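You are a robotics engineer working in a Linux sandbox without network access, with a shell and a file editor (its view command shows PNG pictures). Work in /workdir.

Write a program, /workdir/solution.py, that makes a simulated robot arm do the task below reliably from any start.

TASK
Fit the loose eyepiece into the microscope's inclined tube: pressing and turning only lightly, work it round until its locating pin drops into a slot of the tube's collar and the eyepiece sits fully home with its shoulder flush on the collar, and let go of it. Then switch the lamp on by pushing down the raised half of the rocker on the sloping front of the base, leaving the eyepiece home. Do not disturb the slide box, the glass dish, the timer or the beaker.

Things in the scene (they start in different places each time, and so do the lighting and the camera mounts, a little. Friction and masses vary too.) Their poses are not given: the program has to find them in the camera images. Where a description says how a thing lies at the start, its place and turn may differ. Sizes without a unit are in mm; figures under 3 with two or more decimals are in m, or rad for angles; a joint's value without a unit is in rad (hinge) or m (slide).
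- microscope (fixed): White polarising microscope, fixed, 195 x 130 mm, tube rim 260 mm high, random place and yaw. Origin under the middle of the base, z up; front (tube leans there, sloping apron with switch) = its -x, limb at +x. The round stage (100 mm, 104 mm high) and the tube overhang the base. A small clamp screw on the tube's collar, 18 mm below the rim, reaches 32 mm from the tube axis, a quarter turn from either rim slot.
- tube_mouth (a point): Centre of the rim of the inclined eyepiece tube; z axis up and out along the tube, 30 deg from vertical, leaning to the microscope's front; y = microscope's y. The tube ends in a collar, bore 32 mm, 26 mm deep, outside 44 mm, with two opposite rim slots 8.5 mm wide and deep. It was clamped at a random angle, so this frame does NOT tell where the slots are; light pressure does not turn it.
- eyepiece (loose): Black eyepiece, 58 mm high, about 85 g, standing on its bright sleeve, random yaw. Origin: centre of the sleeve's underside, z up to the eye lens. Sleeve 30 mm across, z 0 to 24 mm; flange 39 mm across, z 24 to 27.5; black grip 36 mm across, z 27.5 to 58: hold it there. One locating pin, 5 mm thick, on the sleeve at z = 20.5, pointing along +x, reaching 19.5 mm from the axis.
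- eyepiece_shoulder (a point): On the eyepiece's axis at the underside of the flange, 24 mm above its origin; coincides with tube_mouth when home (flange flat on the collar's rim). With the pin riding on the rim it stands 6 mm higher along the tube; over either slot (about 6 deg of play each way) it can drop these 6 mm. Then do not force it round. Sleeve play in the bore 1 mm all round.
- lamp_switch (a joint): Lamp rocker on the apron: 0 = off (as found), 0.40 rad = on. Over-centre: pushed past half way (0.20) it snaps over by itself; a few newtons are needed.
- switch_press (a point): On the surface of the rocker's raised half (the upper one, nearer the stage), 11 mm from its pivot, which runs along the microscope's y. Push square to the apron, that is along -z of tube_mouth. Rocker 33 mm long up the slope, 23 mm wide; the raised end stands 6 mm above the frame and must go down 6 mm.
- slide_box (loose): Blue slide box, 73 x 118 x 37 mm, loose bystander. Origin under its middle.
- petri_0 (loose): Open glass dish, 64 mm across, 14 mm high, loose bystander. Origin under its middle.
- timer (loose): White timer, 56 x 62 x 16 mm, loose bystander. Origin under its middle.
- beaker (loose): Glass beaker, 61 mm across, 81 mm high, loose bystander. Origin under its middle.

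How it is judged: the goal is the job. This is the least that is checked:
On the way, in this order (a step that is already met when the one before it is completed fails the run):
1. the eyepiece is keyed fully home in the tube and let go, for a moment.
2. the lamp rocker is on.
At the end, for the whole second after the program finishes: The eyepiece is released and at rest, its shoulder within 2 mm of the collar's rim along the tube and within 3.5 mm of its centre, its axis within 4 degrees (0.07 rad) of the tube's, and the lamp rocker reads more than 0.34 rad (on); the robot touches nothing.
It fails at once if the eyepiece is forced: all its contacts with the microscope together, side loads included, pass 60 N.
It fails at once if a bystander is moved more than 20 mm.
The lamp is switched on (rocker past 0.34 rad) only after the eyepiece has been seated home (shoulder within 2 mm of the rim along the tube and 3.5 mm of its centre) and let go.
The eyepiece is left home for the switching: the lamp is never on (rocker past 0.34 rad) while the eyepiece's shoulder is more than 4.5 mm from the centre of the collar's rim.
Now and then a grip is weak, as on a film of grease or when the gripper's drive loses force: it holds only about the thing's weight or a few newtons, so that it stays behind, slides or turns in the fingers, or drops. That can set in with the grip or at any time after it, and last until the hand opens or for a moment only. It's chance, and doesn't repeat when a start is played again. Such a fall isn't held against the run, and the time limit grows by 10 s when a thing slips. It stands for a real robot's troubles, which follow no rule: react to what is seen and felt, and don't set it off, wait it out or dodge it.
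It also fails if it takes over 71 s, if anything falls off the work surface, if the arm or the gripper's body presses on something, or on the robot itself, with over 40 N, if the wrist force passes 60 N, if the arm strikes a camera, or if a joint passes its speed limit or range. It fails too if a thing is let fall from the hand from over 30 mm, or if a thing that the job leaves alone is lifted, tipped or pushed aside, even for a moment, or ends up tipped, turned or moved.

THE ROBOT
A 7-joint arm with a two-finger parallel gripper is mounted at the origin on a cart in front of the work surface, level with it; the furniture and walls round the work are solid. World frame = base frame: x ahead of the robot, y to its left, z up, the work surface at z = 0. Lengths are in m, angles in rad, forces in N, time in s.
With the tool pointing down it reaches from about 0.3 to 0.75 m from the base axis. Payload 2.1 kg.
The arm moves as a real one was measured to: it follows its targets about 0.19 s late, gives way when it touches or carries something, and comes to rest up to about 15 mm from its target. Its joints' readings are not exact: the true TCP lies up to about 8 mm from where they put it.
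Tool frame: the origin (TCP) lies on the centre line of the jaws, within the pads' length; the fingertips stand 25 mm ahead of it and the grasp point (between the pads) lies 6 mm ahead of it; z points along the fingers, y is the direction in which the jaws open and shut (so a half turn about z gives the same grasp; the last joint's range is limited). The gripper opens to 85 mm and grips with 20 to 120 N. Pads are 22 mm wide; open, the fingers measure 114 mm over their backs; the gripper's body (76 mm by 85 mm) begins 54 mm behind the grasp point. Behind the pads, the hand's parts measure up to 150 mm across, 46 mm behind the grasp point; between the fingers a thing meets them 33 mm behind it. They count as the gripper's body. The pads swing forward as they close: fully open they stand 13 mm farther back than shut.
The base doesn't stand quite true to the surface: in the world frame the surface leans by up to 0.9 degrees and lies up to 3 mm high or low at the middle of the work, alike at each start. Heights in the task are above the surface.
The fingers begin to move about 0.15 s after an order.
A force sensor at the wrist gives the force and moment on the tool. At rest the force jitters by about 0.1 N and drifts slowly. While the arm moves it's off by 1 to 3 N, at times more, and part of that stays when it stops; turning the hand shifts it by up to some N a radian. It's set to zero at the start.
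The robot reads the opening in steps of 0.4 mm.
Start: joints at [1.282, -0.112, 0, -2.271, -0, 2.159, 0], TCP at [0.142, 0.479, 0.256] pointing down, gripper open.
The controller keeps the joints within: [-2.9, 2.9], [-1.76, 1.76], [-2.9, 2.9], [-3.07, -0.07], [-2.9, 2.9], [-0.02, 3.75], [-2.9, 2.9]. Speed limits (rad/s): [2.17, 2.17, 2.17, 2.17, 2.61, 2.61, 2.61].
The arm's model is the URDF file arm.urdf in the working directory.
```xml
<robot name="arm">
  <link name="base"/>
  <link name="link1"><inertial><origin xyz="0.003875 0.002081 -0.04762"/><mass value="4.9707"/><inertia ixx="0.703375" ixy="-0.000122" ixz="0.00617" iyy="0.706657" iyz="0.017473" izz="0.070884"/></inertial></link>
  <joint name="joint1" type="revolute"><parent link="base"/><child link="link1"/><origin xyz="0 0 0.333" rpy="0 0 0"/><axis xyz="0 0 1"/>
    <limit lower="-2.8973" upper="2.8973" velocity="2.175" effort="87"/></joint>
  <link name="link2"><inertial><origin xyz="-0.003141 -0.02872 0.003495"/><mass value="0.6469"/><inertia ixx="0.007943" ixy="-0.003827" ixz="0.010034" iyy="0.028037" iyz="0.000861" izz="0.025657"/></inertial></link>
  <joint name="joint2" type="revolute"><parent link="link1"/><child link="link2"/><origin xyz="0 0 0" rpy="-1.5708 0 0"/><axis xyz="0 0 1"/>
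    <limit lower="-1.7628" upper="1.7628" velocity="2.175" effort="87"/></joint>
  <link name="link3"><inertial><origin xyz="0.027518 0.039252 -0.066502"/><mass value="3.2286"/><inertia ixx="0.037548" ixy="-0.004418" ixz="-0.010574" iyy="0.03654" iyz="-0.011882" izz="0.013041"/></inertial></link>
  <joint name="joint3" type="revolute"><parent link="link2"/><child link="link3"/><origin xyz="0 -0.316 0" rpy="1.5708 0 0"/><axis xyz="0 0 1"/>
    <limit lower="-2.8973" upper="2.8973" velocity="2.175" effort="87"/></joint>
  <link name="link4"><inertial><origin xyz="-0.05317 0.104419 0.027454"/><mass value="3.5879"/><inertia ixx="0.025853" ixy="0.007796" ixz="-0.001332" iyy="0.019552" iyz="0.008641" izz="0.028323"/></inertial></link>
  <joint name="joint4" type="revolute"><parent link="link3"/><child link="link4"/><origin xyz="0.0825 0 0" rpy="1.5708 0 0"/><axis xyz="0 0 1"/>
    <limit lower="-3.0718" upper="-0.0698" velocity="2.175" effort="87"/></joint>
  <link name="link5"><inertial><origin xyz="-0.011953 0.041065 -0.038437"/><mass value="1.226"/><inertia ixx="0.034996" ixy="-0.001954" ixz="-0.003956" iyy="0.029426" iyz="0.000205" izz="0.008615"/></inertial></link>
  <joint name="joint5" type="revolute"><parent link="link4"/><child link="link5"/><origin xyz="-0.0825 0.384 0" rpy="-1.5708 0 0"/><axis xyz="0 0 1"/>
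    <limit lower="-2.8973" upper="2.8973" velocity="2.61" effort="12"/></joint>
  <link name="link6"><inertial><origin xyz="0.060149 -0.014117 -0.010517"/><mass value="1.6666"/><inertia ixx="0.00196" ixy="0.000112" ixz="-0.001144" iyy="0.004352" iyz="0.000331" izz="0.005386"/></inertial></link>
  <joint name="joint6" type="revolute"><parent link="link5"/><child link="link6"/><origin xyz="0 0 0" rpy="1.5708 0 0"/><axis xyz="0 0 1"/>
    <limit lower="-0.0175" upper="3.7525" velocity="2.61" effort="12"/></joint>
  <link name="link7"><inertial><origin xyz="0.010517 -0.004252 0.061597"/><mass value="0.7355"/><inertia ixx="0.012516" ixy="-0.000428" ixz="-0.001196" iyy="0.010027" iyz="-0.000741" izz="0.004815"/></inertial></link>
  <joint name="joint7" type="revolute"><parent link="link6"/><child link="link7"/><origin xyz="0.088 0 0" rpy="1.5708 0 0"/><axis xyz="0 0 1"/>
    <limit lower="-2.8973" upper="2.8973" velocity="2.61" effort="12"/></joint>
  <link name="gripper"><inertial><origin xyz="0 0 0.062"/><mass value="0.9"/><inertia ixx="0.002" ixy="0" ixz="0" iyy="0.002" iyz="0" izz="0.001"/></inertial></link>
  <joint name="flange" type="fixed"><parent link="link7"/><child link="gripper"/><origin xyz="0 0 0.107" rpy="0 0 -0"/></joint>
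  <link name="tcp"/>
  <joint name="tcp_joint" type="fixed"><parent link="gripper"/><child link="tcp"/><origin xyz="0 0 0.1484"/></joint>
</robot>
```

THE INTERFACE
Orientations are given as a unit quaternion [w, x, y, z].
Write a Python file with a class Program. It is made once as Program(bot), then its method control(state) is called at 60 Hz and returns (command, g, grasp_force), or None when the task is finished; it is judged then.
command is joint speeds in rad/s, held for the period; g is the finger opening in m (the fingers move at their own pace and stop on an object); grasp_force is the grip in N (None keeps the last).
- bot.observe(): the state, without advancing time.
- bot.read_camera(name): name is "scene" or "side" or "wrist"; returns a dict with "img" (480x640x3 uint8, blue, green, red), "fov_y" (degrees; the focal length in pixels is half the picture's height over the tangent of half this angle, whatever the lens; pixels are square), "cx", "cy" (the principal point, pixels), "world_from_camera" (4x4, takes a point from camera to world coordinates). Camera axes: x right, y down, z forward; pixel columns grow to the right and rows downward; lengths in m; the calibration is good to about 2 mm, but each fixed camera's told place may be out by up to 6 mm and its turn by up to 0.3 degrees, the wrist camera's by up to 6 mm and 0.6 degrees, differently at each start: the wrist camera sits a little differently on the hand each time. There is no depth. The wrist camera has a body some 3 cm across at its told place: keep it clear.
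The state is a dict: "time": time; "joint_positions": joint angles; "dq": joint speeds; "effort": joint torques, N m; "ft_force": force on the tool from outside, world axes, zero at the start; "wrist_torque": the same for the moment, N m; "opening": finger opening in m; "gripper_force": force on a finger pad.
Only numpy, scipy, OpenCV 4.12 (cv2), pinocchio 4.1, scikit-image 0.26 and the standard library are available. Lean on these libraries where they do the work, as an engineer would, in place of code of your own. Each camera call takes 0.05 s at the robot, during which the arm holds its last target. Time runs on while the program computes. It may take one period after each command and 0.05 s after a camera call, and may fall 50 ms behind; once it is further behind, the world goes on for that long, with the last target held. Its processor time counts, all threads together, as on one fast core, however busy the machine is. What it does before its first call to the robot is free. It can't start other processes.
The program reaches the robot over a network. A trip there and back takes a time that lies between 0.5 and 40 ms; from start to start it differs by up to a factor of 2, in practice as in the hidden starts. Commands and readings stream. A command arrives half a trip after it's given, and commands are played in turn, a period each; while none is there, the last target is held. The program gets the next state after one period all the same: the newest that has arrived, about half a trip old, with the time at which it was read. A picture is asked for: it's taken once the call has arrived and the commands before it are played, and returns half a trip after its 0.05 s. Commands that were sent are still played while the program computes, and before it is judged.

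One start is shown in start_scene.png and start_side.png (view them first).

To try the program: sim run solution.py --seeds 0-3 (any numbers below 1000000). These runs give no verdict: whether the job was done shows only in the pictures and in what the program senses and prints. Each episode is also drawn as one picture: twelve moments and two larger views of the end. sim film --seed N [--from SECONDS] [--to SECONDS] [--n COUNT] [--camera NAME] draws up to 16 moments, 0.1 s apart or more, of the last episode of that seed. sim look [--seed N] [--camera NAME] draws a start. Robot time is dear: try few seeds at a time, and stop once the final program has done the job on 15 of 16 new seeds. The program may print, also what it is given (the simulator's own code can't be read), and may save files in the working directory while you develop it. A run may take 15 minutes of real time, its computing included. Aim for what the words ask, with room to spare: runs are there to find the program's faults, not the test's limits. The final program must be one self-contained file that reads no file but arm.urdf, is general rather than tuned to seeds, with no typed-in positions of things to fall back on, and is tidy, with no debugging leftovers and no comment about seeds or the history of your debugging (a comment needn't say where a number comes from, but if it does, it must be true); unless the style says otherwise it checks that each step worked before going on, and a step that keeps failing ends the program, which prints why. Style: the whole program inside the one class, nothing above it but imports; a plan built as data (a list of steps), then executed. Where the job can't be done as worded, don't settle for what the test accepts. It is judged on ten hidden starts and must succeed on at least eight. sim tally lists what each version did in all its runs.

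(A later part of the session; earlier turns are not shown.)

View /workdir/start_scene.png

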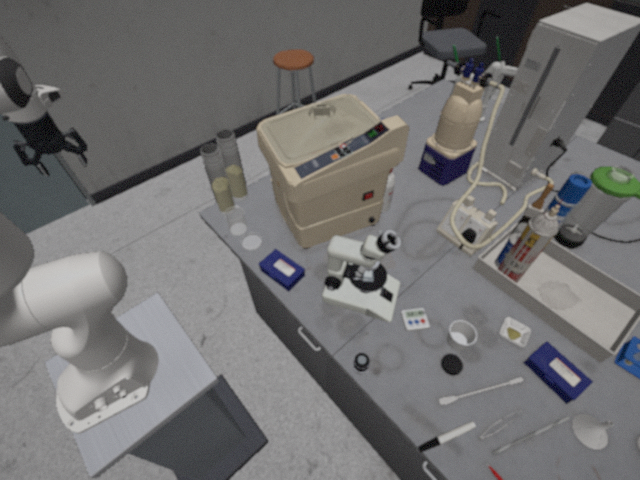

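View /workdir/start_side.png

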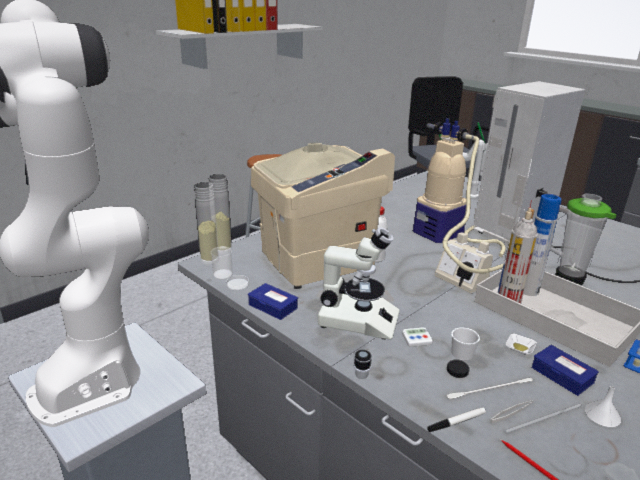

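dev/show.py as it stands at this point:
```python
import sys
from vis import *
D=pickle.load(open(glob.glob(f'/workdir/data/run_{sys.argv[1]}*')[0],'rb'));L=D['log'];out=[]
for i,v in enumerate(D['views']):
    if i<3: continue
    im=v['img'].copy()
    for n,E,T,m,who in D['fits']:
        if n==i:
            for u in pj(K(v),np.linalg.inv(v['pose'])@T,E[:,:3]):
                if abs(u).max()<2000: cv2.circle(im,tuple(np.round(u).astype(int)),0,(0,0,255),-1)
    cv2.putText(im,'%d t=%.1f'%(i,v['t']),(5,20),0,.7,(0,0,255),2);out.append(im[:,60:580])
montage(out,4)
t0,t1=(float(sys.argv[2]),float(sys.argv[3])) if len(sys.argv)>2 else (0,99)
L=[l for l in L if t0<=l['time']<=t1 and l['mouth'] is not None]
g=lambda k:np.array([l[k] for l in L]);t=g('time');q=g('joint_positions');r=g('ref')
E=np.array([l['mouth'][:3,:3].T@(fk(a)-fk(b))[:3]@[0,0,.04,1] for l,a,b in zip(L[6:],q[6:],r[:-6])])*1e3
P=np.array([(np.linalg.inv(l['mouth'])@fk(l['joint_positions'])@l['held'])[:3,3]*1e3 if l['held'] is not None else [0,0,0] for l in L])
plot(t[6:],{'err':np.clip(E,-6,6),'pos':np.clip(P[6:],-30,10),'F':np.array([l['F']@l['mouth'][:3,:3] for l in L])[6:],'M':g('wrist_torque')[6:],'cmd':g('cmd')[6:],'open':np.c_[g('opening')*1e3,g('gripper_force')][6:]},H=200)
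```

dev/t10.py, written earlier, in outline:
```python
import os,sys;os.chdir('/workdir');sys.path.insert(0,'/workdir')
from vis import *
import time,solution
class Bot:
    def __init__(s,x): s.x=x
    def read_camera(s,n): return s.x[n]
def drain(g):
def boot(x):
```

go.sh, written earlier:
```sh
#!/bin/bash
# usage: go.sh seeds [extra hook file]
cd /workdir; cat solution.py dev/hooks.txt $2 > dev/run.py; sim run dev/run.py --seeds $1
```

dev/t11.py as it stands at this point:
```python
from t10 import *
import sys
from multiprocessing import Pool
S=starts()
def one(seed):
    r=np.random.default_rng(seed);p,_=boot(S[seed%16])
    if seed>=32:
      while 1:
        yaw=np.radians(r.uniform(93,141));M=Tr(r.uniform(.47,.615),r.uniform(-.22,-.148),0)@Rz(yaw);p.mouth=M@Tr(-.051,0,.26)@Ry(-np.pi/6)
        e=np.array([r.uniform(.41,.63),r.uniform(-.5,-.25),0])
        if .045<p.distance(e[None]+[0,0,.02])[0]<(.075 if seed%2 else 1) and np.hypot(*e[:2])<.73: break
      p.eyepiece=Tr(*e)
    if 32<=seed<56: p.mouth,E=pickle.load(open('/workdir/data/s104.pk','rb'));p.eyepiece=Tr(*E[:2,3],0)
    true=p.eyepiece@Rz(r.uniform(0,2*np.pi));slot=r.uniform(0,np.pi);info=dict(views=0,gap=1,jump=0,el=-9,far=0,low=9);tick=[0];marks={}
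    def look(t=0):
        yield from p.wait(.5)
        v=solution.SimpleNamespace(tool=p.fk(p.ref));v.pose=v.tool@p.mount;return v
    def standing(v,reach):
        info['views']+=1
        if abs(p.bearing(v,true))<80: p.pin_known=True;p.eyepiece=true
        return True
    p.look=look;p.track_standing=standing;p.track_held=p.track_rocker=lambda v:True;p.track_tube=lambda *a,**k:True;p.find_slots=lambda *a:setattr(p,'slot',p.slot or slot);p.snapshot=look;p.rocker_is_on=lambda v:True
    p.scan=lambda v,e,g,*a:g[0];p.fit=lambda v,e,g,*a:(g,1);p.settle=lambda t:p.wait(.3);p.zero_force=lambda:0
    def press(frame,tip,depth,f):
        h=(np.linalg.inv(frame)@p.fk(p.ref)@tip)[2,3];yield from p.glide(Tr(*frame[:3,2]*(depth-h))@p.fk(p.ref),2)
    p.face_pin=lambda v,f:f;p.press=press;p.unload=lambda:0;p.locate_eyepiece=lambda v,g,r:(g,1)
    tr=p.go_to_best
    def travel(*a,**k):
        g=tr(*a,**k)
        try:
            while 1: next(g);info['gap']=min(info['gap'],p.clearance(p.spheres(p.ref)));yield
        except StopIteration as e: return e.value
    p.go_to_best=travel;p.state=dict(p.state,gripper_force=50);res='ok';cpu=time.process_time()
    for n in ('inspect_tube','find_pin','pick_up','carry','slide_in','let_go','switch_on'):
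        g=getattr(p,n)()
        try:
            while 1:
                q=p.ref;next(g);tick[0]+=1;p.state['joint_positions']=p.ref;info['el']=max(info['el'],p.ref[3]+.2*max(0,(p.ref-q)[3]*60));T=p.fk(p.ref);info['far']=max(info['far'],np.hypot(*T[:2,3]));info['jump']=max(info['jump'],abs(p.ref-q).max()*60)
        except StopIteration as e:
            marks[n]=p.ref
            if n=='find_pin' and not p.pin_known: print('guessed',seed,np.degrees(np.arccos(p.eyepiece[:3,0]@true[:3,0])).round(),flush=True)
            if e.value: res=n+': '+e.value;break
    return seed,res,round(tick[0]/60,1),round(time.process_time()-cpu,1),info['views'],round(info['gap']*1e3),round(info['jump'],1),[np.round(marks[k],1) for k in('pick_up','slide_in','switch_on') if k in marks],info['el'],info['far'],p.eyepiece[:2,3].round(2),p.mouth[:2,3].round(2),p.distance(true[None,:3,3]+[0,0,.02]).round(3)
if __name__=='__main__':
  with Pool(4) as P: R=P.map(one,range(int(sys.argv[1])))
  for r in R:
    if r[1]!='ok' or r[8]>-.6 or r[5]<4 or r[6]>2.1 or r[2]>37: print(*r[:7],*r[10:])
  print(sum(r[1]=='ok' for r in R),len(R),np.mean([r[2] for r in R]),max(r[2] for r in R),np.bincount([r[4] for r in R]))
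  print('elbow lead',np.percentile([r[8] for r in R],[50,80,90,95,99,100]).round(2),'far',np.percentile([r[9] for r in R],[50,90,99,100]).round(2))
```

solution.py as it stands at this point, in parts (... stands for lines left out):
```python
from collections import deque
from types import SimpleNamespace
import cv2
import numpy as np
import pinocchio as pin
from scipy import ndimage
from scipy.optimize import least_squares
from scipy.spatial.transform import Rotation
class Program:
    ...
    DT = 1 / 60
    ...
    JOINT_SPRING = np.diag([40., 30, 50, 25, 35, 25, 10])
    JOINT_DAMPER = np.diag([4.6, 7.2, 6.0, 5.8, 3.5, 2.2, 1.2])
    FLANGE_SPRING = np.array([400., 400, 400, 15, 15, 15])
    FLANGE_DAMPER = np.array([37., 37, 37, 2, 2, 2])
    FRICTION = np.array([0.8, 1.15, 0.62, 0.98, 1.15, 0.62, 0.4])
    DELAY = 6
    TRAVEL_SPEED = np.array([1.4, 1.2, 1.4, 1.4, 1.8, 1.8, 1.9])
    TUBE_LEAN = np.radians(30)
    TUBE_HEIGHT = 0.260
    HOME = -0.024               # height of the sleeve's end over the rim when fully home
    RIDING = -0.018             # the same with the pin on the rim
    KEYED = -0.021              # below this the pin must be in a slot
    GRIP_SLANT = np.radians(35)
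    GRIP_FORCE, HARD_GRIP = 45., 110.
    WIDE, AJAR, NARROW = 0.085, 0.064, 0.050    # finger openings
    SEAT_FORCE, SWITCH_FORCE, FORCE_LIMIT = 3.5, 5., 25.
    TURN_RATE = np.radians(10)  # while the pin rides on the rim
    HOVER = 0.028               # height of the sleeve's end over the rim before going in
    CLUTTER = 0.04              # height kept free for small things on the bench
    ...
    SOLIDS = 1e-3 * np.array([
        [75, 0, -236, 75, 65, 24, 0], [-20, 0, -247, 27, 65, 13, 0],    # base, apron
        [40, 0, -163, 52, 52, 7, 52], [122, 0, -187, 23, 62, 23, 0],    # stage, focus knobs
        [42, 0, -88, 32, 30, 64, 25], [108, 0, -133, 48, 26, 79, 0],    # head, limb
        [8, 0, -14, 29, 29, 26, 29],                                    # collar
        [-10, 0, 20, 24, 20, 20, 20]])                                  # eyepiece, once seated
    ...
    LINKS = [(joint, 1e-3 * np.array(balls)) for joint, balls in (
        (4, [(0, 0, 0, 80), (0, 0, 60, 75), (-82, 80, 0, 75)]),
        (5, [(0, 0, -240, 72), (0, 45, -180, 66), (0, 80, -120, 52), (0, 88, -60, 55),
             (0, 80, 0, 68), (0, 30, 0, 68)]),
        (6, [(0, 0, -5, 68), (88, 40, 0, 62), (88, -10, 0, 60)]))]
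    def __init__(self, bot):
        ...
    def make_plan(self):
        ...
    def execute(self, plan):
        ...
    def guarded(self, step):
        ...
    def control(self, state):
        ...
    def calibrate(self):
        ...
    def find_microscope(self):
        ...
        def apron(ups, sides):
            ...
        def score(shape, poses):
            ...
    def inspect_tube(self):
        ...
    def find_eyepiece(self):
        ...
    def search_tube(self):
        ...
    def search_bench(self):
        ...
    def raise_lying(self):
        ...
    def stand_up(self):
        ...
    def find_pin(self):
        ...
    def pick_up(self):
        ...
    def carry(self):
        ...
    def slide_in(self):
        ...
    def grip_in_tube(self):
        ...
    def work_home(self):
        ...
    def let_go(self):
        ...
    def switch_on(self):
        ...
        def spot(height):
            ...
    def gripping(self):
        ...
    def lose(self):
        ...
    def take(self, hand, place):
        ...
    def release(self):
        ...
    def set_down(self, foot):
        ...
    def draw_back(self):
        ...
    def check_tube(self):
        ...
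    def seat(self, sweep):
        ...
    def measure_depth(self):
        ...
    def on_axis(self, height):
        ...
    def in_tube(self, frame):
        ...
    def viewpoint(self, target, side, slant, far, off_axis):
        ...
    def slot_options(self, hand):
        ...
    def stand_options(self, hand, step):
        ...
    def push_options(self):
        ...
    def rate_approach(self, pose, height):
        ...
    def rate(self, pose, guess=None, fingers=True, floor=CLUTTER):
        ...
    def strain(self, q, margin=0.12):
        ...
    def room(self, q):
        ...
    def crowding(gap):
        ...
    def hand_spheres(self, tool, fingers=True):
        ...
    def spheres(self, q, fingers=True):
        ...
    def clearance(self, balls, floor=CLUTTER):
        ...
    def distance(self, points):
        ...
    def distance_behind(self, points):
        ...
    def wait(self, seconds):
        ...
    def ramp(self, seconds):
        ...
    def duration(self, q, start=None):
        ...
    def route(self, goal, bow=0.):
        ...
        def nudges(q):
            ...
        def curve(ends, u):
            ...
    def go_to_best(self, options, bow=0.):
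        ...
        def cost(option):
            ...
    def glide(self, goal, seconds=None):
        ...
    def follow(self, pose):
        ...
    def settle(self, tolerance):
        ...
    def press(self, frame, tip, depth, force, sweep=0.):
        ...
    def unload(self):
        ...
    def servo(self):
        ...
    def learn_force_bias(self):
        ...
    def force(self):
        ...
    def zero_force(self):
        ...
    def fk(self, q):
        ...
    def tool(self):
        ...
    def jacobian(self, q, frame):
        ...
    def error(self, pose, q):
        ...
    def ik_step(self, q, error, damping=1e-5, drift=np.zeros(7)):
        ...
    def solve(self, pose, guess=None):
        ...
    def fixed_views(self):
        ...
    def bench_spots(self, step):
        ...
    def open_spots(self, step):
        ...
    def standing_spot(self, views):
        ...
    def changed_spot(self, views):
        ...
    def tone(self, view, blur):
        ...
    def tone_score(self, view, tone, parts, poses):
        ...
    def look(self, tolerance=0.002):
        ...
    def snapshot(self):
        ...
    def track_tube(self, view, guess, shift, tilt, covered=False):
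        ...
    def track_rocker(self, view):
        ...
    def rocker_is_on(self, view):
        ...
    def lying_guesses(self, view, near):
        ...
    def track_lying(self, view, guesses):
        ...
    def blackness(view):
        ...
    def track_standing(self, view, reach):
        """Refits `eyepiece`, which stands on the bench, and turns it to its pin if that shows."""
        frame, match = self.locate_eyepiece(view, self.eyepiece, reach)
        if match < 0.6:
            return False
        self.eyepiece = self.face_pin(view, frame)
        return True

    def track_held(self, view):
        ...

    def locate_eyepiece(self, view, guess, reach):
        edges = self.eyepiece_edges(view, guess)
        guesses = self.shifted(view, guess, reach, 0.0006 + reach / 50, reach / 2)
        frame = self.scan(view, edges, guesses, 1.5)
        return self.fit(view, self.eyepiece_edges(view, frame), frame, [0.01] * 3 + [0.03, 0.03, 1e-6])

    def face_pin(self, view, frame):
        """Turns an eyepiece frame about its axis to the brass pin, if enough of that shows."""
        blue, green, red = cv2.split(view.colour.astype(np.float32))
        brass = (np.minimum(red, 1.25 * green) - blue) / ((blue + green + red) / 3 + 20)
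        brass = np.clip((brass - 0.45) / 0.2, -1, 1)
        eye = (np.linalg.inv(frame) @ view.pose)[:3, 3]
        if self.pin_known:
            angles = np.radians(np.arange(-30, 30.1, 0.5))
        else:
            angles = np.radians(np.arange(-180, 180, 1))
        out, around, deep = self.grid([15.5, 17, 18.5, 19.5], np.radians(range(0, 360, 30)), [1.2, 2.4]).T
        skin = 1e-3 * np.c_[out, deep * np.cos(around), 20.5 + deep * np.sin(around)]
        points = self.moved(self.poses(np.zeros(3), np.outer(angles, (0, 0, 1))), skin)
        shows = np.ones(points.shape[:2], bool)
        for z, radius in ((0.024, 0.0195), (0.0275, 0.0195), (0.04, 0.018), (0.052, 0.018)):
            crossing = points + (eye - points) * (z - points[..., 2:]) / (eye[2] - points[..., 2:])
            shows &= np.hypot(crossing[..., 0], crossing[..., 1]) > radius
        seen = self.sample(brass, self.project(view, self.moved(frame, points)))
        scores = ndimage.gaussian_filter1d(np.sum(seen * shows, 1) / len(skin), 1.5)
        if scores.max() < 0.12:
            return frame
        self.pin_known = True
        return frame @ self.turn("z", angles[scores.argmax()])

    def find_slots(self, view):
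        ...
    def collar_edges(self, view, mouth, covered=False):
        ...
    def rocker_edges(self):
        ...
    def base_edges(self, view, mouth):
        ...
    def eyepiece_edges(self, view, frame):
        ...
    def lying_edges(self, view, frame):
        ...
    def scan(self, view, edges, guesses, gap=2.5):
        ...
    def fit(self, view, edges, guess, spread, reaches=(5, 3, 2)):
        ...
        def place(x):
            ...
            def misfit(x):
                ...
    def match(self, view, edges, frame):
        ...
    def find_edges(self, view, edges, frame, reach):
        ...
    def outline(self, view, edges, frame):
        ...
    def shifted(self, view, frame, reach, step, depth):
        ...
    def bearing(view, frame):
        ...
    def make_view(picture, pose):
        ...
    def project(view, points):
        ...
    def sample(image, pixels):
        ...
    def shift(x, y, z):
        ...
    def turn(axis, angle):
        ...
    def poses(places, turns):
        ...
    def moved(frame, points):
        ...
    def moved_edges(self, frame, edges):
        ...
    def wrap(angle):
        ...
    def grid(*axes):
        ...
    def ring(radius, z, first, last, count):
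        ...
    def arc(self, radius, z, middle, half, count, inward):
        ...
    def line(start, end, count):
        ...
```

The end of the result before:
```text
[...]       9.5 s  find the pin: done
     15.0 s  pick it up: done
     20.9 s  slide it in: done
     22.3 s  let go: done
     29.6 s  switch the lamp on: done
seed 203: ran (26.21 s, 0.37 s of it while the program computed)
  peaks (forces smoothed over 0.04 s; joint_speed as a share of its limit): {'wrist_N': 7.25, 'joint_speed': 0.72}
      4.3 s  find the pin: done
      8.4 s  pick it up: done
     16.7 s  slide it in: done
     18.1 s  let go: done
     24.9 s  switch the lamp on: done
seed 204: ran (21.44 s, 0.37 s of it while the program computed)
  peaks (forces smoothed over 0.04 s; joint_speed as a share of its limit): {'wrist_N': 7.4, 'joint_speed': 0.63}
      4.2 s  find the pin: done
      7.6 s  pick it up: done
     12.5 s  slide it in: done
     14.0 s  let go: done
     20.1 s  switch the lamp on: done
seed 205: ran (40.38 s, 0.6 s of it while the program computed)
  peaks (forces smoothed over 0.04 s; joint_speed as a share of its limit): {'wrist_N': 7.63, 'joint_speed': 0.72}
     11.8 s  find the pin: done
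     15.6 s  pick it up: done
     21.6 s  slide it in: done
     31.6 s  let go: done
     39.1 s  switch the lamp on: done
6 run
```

```bash
cd /workdir; dev/go.sh 200,205 | grep -v -e drawn -e calibrate | tee /tmp/o.txt; cd dev; for id in $(grep -o 'log [0-9]*' /tmp/o.txt | cut -d' ' -f2); do python3 show.py $id; cp /tmp/m.png /tmp/m_$id.png; done; ls /tmp/m_*
```

```text
seed 200: ran (30.09 s, 0.52 s of it while the program computed)
  peaks (forces smoothed over 0.04 s; joint_speed as a share of its limit): {'wrist_N': 7.76, 'joint_speed': 0.72}
  printed:
      0.1 s  find the microscope: done
          2.8 tube True [-8.6   0.9   3.14] [ 0.36  0.31 -1.57] m 0.83
          2.8 slots 12.5 peak 0.76 second 0.18 -> 12.5
      2.8 s  inspect the tube: done
      2.9 s  find the eyepiece: done
      8.6 s  find the pin: done
          13.8 held [-2.52  0.47  3.41] pitch 0.1 pinbear -175.9 m 0.96
     13.8 s  pick it up: done
          15.6 held [-2.35  0.5   3.61] pitch 0.2 pinbear -175.9 m 0.96
          15.6 tube True [ 1.05 -1.17  0.35] [-0.24 -0.1   0.17] m 0.86 rel [-2.08  0.84 27.33]
          15.6 slots 12.5 peak 0.73 second 0.09 -> 192.5
     15.6 s  carry it to the tube: done
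          16.9 held [-2.34  0.5   3.64] pitch 0.2 pinbear -175.9 m 0.97
          16.9 tube True [ 0.38 -0.05  0.06] [-0.02  0.01 -0.  ] m 0.59 rel [-0.54  0.16  5.15]
          18.3 held [-2.35  0.5   3.62] pitch 0.2 pinbear -175.9 m 0.95
          18.3 tube True [-0.04 -0.01 -0.02] [-0.  0. -0.] m 0.55 rel [-0.23  0.03  5.18]
          20.7 press end [  0.03  -0.93 -24.2 ] Fmax [0.92 0.7  4.7 ] F [0.7  0.48 4.7 ] None
          20.9 held [-2.38  0.53  3.58] pitch 0.4 pinbear -175.9 m 0.96
          20.9 tube True [ 0.37 -0.19 -0.32] [-0.01  0.01  0.  ] m 0.84 rel [ -0.46  -0.75 -23.69]
     20.9 s  slide it in: done
     20.9 s  work it home: done
          22.4 tube True [-0.52  0.42  0.46] [ 0.   -0.01 -0.01] m 0.80
          22.4 in tube [ -1.65  -0.33 -23.77] tilt 0.7 m 1.00
     22.4 s  let go: done
          24.7 rocker True [ 3.03 -0.04 -7.1 ] m 0.96 on False
          27.2 press end [0.51 0.32 7.51] Fmax [ 3.86  5.74 12.44] F [1.04 2.47 7.36] None
          28.7 rocker True [0.18 0.26 0.95] m 0.94 on True
     28.7 s  switch the lamp on: done
    gripF [48, 111, 111, 111, 111, 111, 111, 111, 111, 111, 111, 111, 111, 111, 111, 111] Fmax 13.7
    log 169320973
seed 205: ran (40.48 s, 0.62 s of it while the program computed)
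  peaks (forces smoothed over 0.04 s; joint_speed as a share of its limit): {'wrist_N': 7.6, 'joint_speed': 0.72}
  printed:
      0.1 s  find the microscope: done
          2.8 tube True [-10.05   2.1    3.51] [ 0.03  0.34 -2.23] m 0.74
          2.8 slots 166.5 peak 0.44 second 0.15 -> -13.5
      2.8 s  inspect the tube: done
      2.9 s  find the eyepiece: done
     11.7 s  find the pin: done
          15.6 held [0.71 0.32 1.65] pitch 0.1 pinbear -116.6 m 0.99
     15.6 s  pick it up: done
          18.2 held [0.66 0.48 1.66] pitch 0.2 pinbear -116.6 m 0.98
          18.2 tube True [ 2.17 -1.11 -1.24] [-0.07 -0.49 -0.05] m 0.68 rel [-2.64  2.34 29.  ]
          18.2 slots 167.5 peak 0.27 second 0.12 -> 167.0
     18.2 s  carry it to the tube: done
          19.1 held [0.67 0.48 1.68] pitch 0.2 pinbear -116.6 m 0.98
          19.1 tube True [ 0.18 -0.22 -0.04] [-0.02 -0.02  0.  ] m 0.49 rel [-0.33  0.24  5.13]
          21.4 press end [ -0.76  -0.2  -18.19] Fmax [0.65 0.68 3.63] F [0.41 0.5  3.63] None
          21.6 held [0.67 0.49 1.68] pitch 0.3 pinbear -116.6 m 0.97
          21.6 tube True [ 0.3  -0.22 -0.07] [-0.03 -0.    0.02] m 0.80 rel [ -1.18  -0.06 -17.94]
     21.6 s  slide it in: done
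          23.0 press end [ -1.44  -0.36 -18.04] Fmax [0.84 0.87 3.44] F [ 0.21 -0.03  3.43] None
          23.2 held [0.66 0.49 1.68] pitch 0.4 pinbear -116.6 m 0.97
          23.2 tube True [0.1  0.05 0.11] [-0.01 -0.01  0.01] m 0.80 rel [ -1.57  -0.5  -17.94]
          26.8 press end [ -1.13   0.37 -19.22] Fmax [1.51 1.58 4.91] F [0.4  0.67 4.53] None
          27.0 held [0.58 0.45 1.59] pitch 0.4 pinbear -116.6 m 0.99
          27.0 tube True [ 0.17  1.1  -0.43] [ 0.12 -0.19 -0.04] m 0.91 rel [ -1.58  -0.58 -18.58]
          30.0 press end [ -1.13  -0.76 -23.05] Fmax [3.12 4.36 7.54] F [1.66 2.48 5.16] None
          30.2 held [0.67 0.48 1.66] pitch 0.4 pinbear -116.6 m 0.97
          30.2 tube True [-0.42 -1.13  0.45] [-0.11  0.12  0.08] m 0.77 rel [ -0.72   0.58 -23.54]
     30.2 s  work it home: done
          31.7 tube True [-0.55  0.53  0.27] [-0.    0.05 -0.  ] m 0.77
          31.7 in tube [ -1.52  -0.31 -23.55] tilt 0.9 m 0.99
     31.7 s  let go: done
          35.1 rocker True [ 1.24 -1.1  -5.07] m 0.96 on False
          37.6 press end [0.82 0.38 7.45] Fmax [ 2.74  4.4  11.26] F [0.8  2.18 7.07] None
          39.1 rocker True [0.19 0.25 0.84] m 0.94 on True
     39.1 s  switch the lamp on: done
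    gripF [46, 46, 46, 46, 46, 46, 46, 46, 46, 46, 46, 46, 46, 46, 46, 46, 46, 46, 46, 46, 47, 46, 46, 46, 46, 46, 46, 46, 46, 47, 47] Fmax 14.8
    log 173754743
2 run
/tmp/m_169320973.png
/tmp/m_173754743.png
```

View /tmp/m_169320973.png

View /tmp/m_173754743.png

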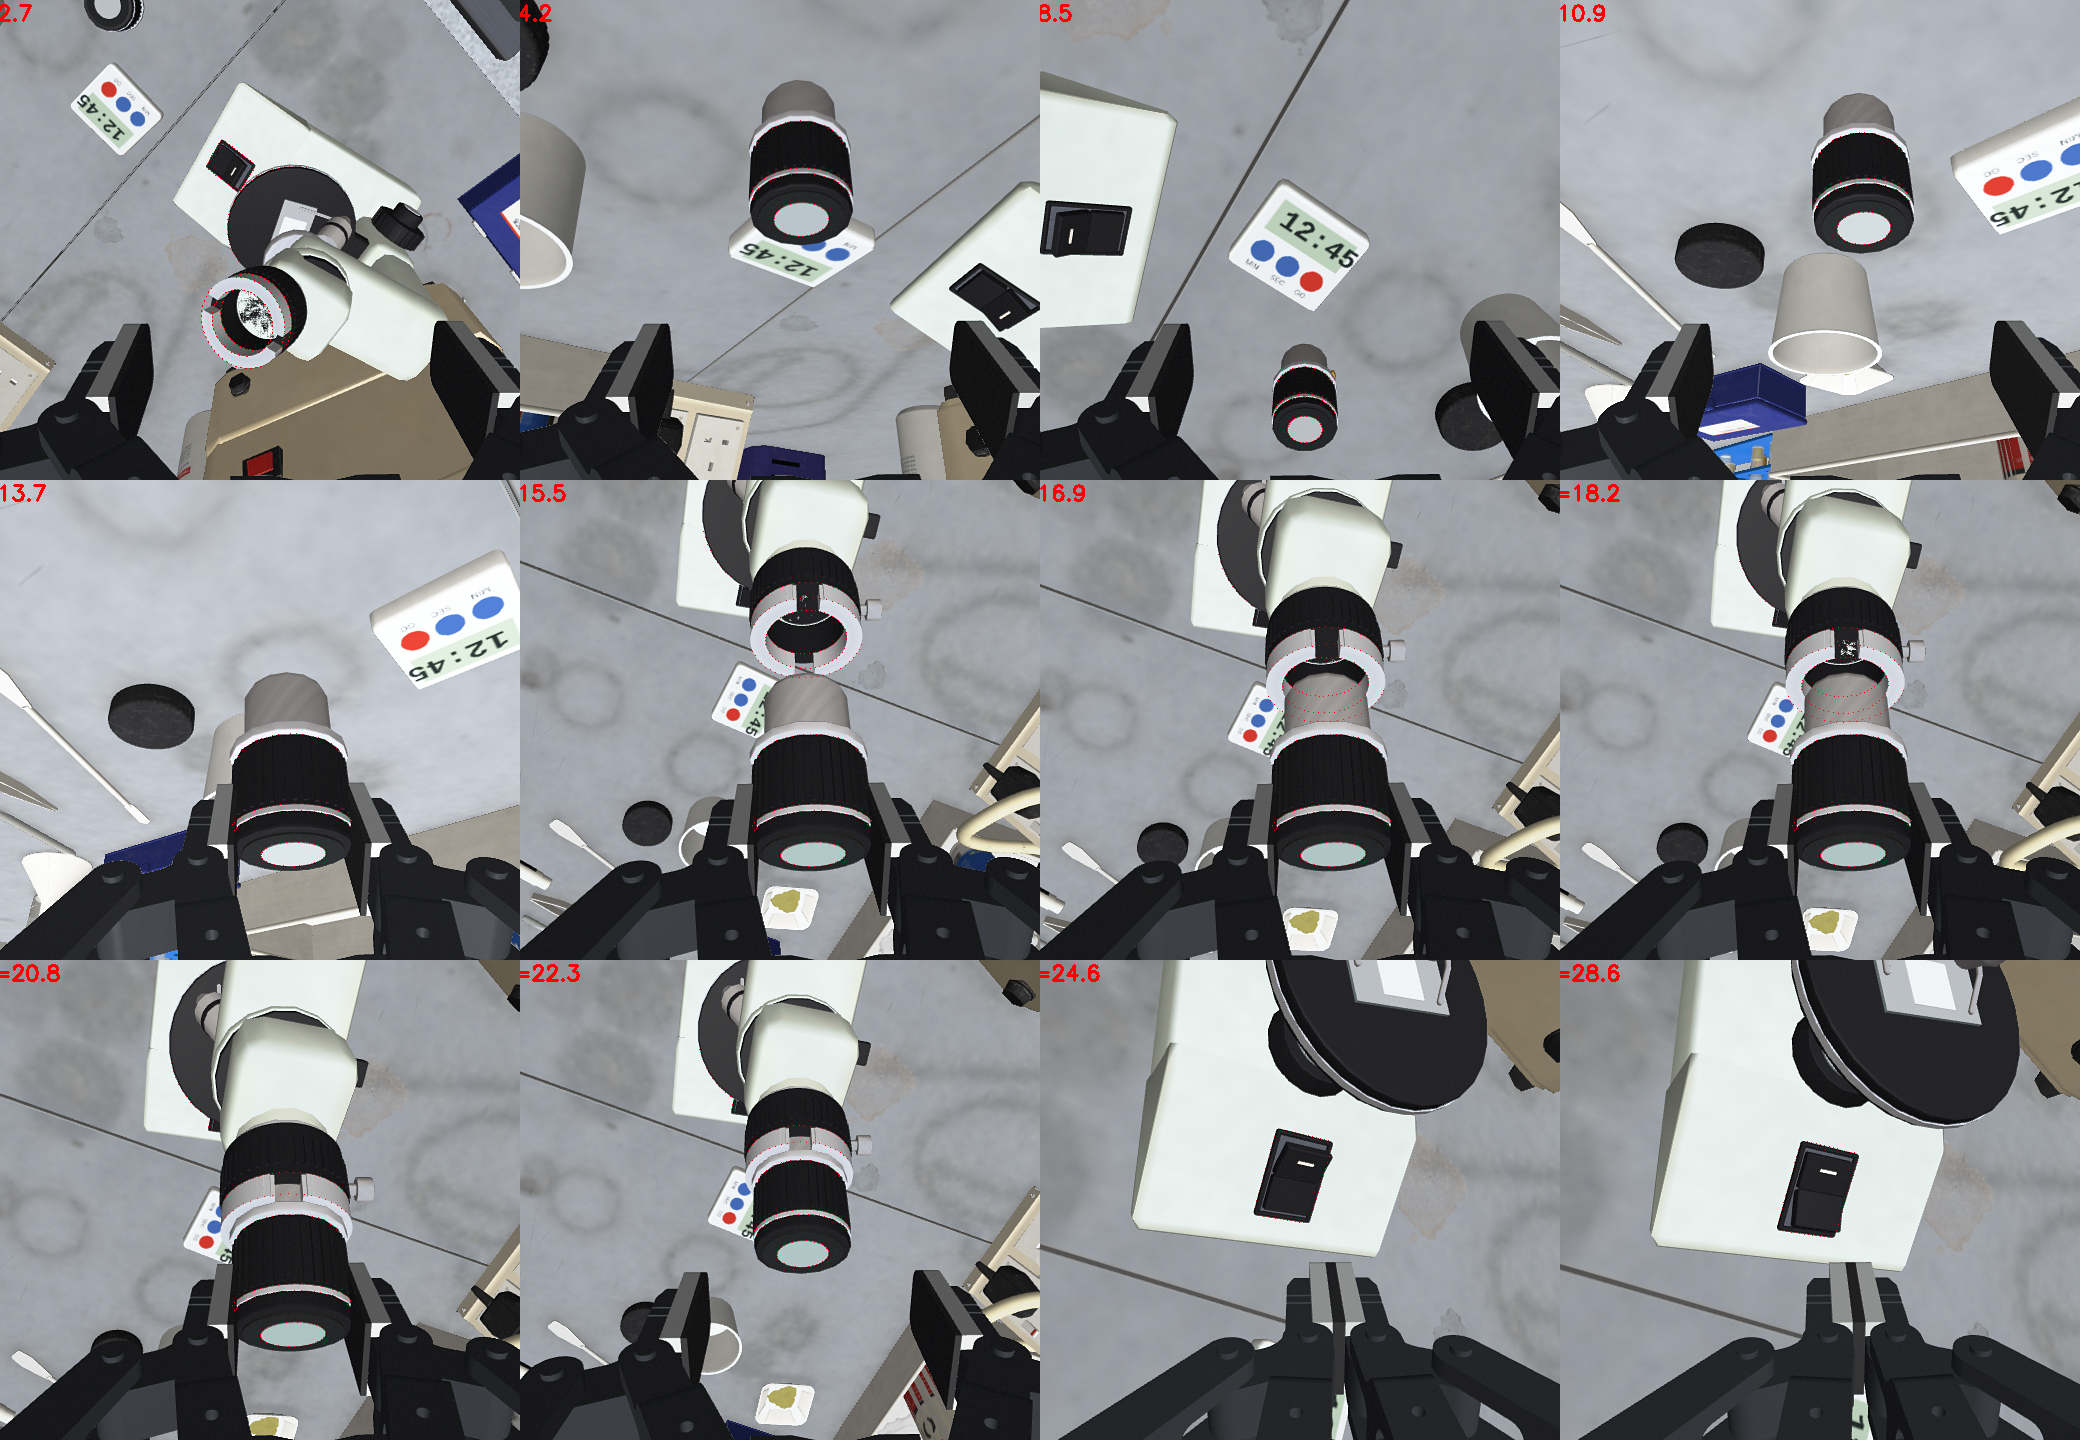

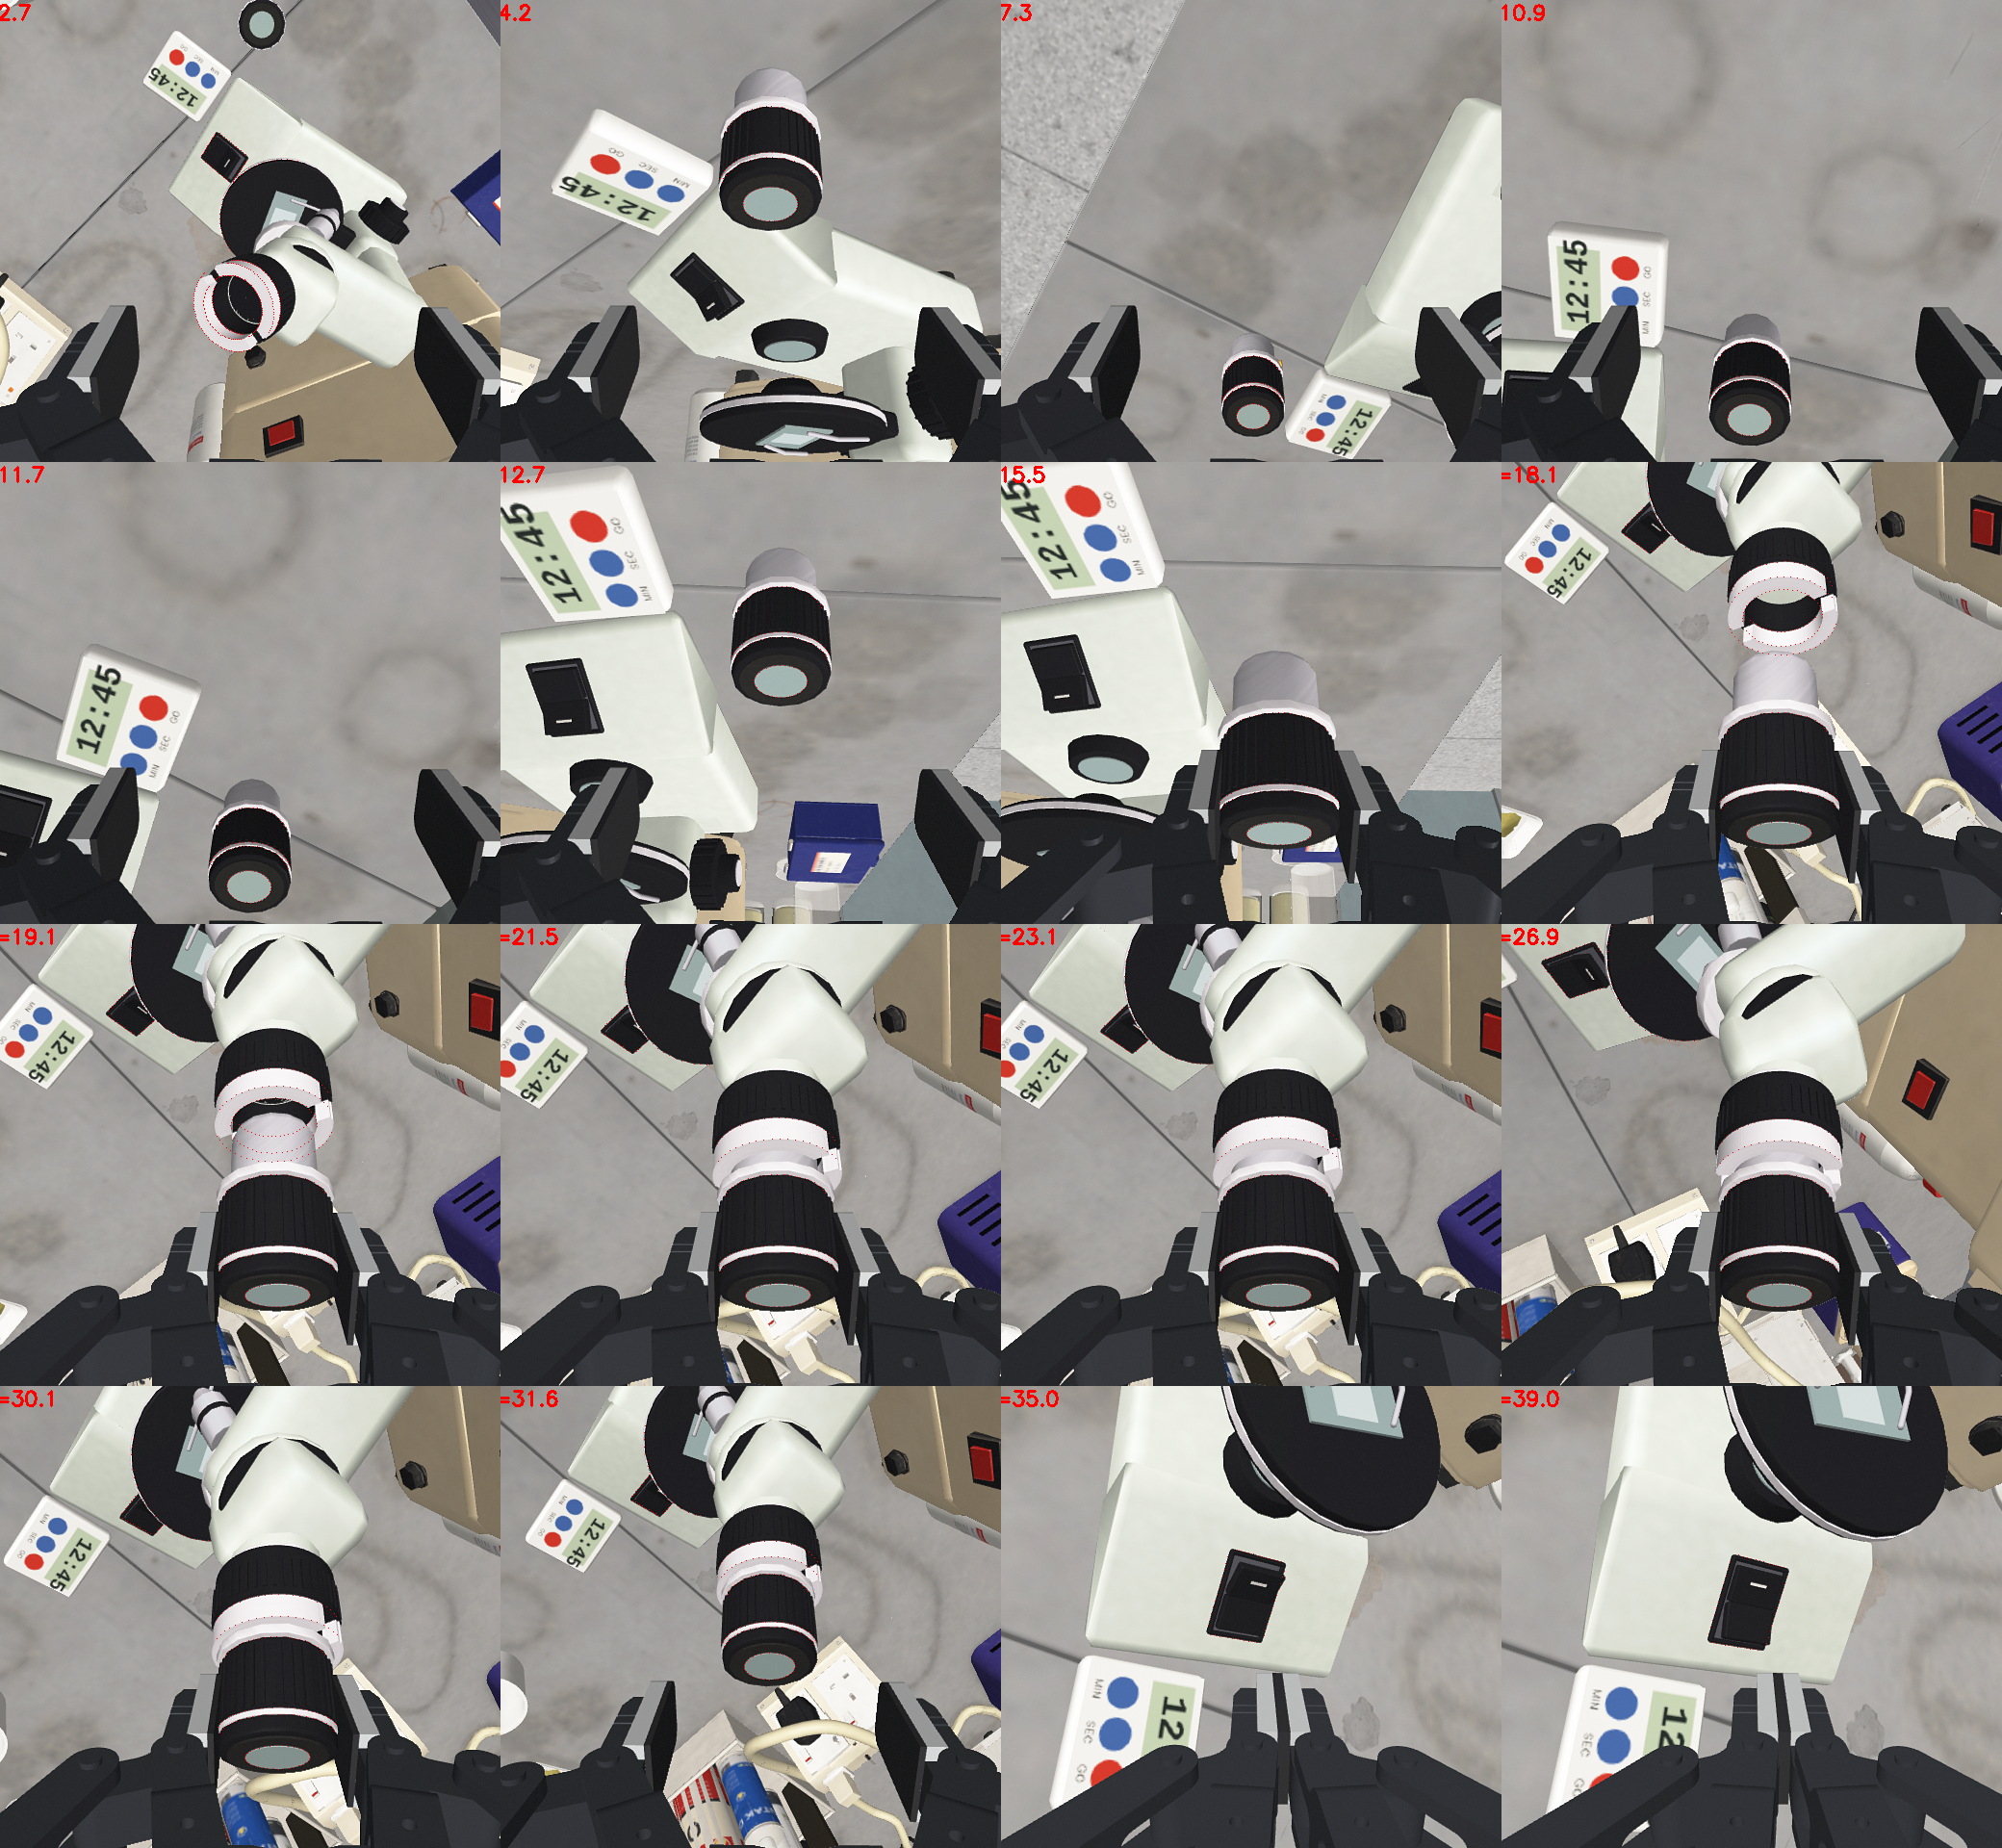

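```bash
cd /workdir/dev; cat > t20.py <<'E'
from t10 import *
p,_=boot(starts()[0]);rows=[];crops=[]
def score(view,frame,lo=.45,w=.2,neg=-1):
    self=p
    blue, green, red = cv2.split(view.colour.astype(np.float32))
    brass = (np.minimum(red, 1.25 * green) - blue) / ((blue + green + red) / 3 + 20)
    brass = np.clip((brass - lo) / w, neg, 1)
    eye = (np.linalg.inv(frame) @ view.pose)[:3, 3]
    angles = np.radians(np.arange(-180, 180, 1))
    out, around, deep = self.grid([15.5, 17, 18.5, 19.5], np.radians(range(0, 360, 30)), [1.2, 2.4]).T
    skin = 1e-3 * np.c_[out, deep * np.cos(around), 20.5 + deep * np.sin(around)]
    points = self.moved(self.poses(np.zeros(3), np.outer(angles, (0, 0, 1))), skin)
    shows = np.ones(points.shape[:2], bool)
    for z, radius in ((0.024, 0.0195), (0.0275, 0.0195), (0.04, 0.018), (0.052, 0.018)):
        crossing = points + (eye - points) * (z - points[..., 2:]) / (eye[2] - points[..., 2:])
        shows &= np.hypot(crossing[..., 0], crossing[..., 1]) > radius
    seen = self.sample(brass, self.project(view, self.moved(frame, points)))
    sc = solution.ndimage.gaussian_filter1d(np.sum(seen * shows, 1) / len(skin), 1.5,mode='wrap')
    a=angles[sc.argmax()];F=frame@Rz(a)
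    return round(float(sc.max()),3),int(np.degrees(np.arctan2(F[1,0],F[0,0]))),int(p.bearing(view,F))
for f in sorted(glob.glob('/workdir/data/run_*.pkl'),key=os.path.getmtime):
    D=pickle.load(open(f,'rb'));last={}
    for n,E,T,m,who in D['fits']:
        if who=='locate_eyepiece' and m>.6 and T[2,3]<.01 and T[2,2]>.98: last[n]=T
    for n,T in last.items():
        v=D['views'][n]
        if v['t']>16: continue
        view=p.make_view(v,v['pose']);d=np.linalg.norm(view.pose[:3,3]-T[:3,3])
        r=[score(view,T),score(view,T,.25,.2),score(view,T,.2,.15)]
        if r[0][0]<.25: print(f[-13:-4],n,'%.2f'%d,*r)
        elif f[-13:-4] in('169320973','173754743'): print('  ',f[-13:-4],n,*r)
        rows.append([x[0] for x in r]+[x[1] for x in r])
R=np.array(rows);g=R[:,0]>.12;print(len(R),g.sum(),np.percentile(abs(R[g,4]-R[g,3]),[50,90,100]),np.percentile(abs(R[g,5]-R[g,3]),[50,90,100]))
E
python3 t20.py
```

```text
768380509 4 0.21 (0.0, -58, -103) (0.0, -58, -103) (0.0, -58, -103)
332570347 4 0.21 (0.0, -30, -102) (0.0, -30, -102) (0.0, -30, -102)
332570347 5 0.34 (0.0, -132, -105) (0.0, -132, -105) (0.0, -132, -105)
332570347 7 0.22 (0.0, -93, -103) (0.0, -93, -103) (0.0, -93, -103)
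332541787 4 0.21 (0.0, 2, -103) (0.0, -2, -99) (0.001, -10, -91)
332541787 5 0.21 (0.0, -145, -103) (0.0, -145, -103) (0.0, -145, -103)
492135136 4 0.21 (0.013, 169, 89) (0.025, 170, 88) (0.029, 171, 87)
177169130 4 0.21 (0.0, 3, -102) (0.0, 3, -102) (0.0, 3, -102)
177169130 5 0.26 (0.032, 14, 78) (0.087, 15, 77) (0.105, 15, 77)
466077921 4 0.21 (0.0, -31, -103) (0.0, -31, -103) (0.0, -31, -103)
183076090 5 0.22 (0.077, 150, 71) (0.166, 148, 73) (0.192, 148, 73)
183076090 7 0.23 (0.06, 148, 73) (0.149, 147, 74) (0.172, 147, 74)
183076090 8 0.22 (0.208, 148, 73) (0.273, 147, 74) (0.286, 147, 74)
498099605 7 0.21 (0.0, 179, -143) (0.0, 179, -143) (0.0, 179, -143)
009344902 4 0.21 (0.055, -61, -69) (0.14, -61, -69) (0.155, -61, -69)
009344902 5 0.21 (0.0, -159, -103) (0.0, -159, -103) (0.0, -159, -103)
235481922 5 0.22 (0.238, 179, 64) (0.31, 179, 64) (0.321, 179, 64)
479474377 5 0.22 (0.242, 179, 64) (0.31, 179, 64) (0.32, 179, 64)
118217308 4 0.21 (0.0, -14, -102) (0.0, -14, -102) (0.0, -14, -102)
122401962 4 0.21 (0.083, 126, 86) (0.132, 130, 82) (0.142, 130, 82)
122401962 5 0.33 (0.0, -179, -133) (0.056, 124, -77) (0.086, 124, -77)
122401962 6 0.27 (0.0, 179, -165) (0.0, 179, -165) (0.0, 179, -165)
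540937746 4 0.21 (0.0, -30, -102) (0.0, -30, -102) (0.0, -30, -102)
540937746 6 0.21 (0.0, -111, -104) (0.0, -111, -104) (0.0, -111, -104)
162269414 4 0.21 (0.09, 129, 83) (0.135, 130, 82) (0.145, 130, 82)
162269414 5 0.33 (0.0, -179, -133) (0.058, 125, -78) (0.084, 124, -77)
162269414 6 0.27 (0.0, 179, -165) (0.0, 179, -165) (0.0, 179, -165)
221416506 4 0.21 (0.083, 126, 86) (0.131, 130, 82) (0.142, 130, 82)
221416506 5 0.33 (0.0, -179, -133) (0.045, 123, -76) (0.075, 123, -76)
221416506 6 0.27 (0.0, 179, -165) (0.0, 179, -165) (0.0, 179, -165)
751755163 4 0.21 (0.0, -30, -103) (0.0, -30, -103) (0.0, -30, -103)
751755163 5 0.21 (0.0, -29, -103) (0.0, -29, -103) (0.0, -29, -103)
751755163 6 0.21 (0.0, -29, -103) (0.0, -29, -103) (0.0, -29, -103)
169320973 4 0.21 (0.0, -44, -102) (0.0, -44, -102) (0.0, -44, -102)
169320973 5 0.33 (0.134, -41, 72) (0.225, -41, 72) (0.245, -41, 72)
169320973 6 0.22 (0.0, -112, -102) (0.0, -112, -102) (0.0, -112, -102)
173754743 4 0.21 (0.0, -31, -101) (0.0, -31, -101) (0.0, -31, -101)
173754743 5 0.33 (0.065, 46, 75) (0.17, 46, 75) (0.193, 46, 75)
173754743 6 0.27 (0.0, 179, 103) (0.0, 179, 103) (0.0, 179, 103)
173754743 7 0.26 (0.0, 179, 118) (0.0, 179, 118) (0.0, 179, 118)
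173754743 8 0.21 (0.0, 16, -102) (0.0, 16, -102) (0.0, 16, -102)
92 55 [0.  0.6 1. ] [0. 1. 1.]
```

```bash
cd /workdir/dev; python3 - <<'E'
exec(open('/workdir/dev/ed.py').read())
rep('''    def face_pin(self, view, frame):
        """Turns an eyepiece frame about its axis to the brass pin, if enough of that shows."""''','''    def face_pin(self, view, frame, on_bench=False):
        """Turns an eyepiece frame about its axis to the brass pin, if enough of that shows.
        Against the plain grey bench a fainter and smaller trace is enough."""''')
rep('''        brass = np.clip((brass - 0.45) / 0.2, -1, 1)
''','''        faintest = 0.25 + max(0, np.median(brass[::8, ::8])) if on_bench else 0.45
        brass = np.clip((brass - faintest) / 0.2, -1, 1)
''')
rep('if scores.max() < 0.12:','if scores.max() < (0.06 if on_bench and not self.pin_known else 0.12):')
rep('''        self.eyepiece = self.face_pin(view, frame)
        return True''','''        self.eyepiece = self.face_pin(view, frame, on_bench=True)
        return True''')
save()
for f in('t11.py','t19.py'):
    s=open(f).read().replace('lambda v,f:f','lambda v,f,**k:f');open(f,'w').write(s)
E
cat > t21.py <<'E'
from t10 import *
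p,_=boot(starts()[0])
for f in sorted(glob.glob('/workdir/data/run_*.pkl'),key=os.path.getmtime):
    D=pickle.load(open(f,'rb'));last={};o=[]
    for n,E,T,m,who in D['fits']:
        if who=='locate_eyepiece' and m>.6 and T[2,3]<.01 and T[2,2]>.98: last[n]=T
    for n,T in last.items():
        v=D['views'][n]
        if v['t']>16: continue
        view=p.make_view(v,v['pose']);p.pin_known=False;F=p.face_pin(view,T,True)
        o.append(int(np.degrees(np.arctan2(F[1,0],F[0,0]))) if p.pin_known else '-')
    print(f[-13:-4],*o,end=' | ')
E
python3 t21.py
```

```text
768380509 - 85 88 | 332570347 - - -14 - | 332541787 - - -10 | 226443643 179 179 | 492135136 - 170 171 | 545654356 -149 -149 | 447719267 157 157 | 177169130 - 15 14 14 | 466077921 - -25 -27 | 806423075 -106 -108 | 363772927 -138 -137 | 732765770 147 146 | 519161580 -126 -126 | 933714140 -149 -149 | 119704382 -138 -139 | 464683628 -106 -108 | 183076090 146 148 147 147 | 498099605 -126 -126 - | 202582411 -126 -126 | 009344902 -61 - -57 -58 | 945086533 -126 -126 -127 | 235481922 179 179 | 479474377 179 179 | 118217308 - 113 115 | 122401962 129 - - 126 126 | 540937746 - 34 - | 162269414 129 - - 126 127 | 221416506 129 - - 126 127 | 751755163 - - - | 169320973 - -41 - | 173754743 - 46 - - - |
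```

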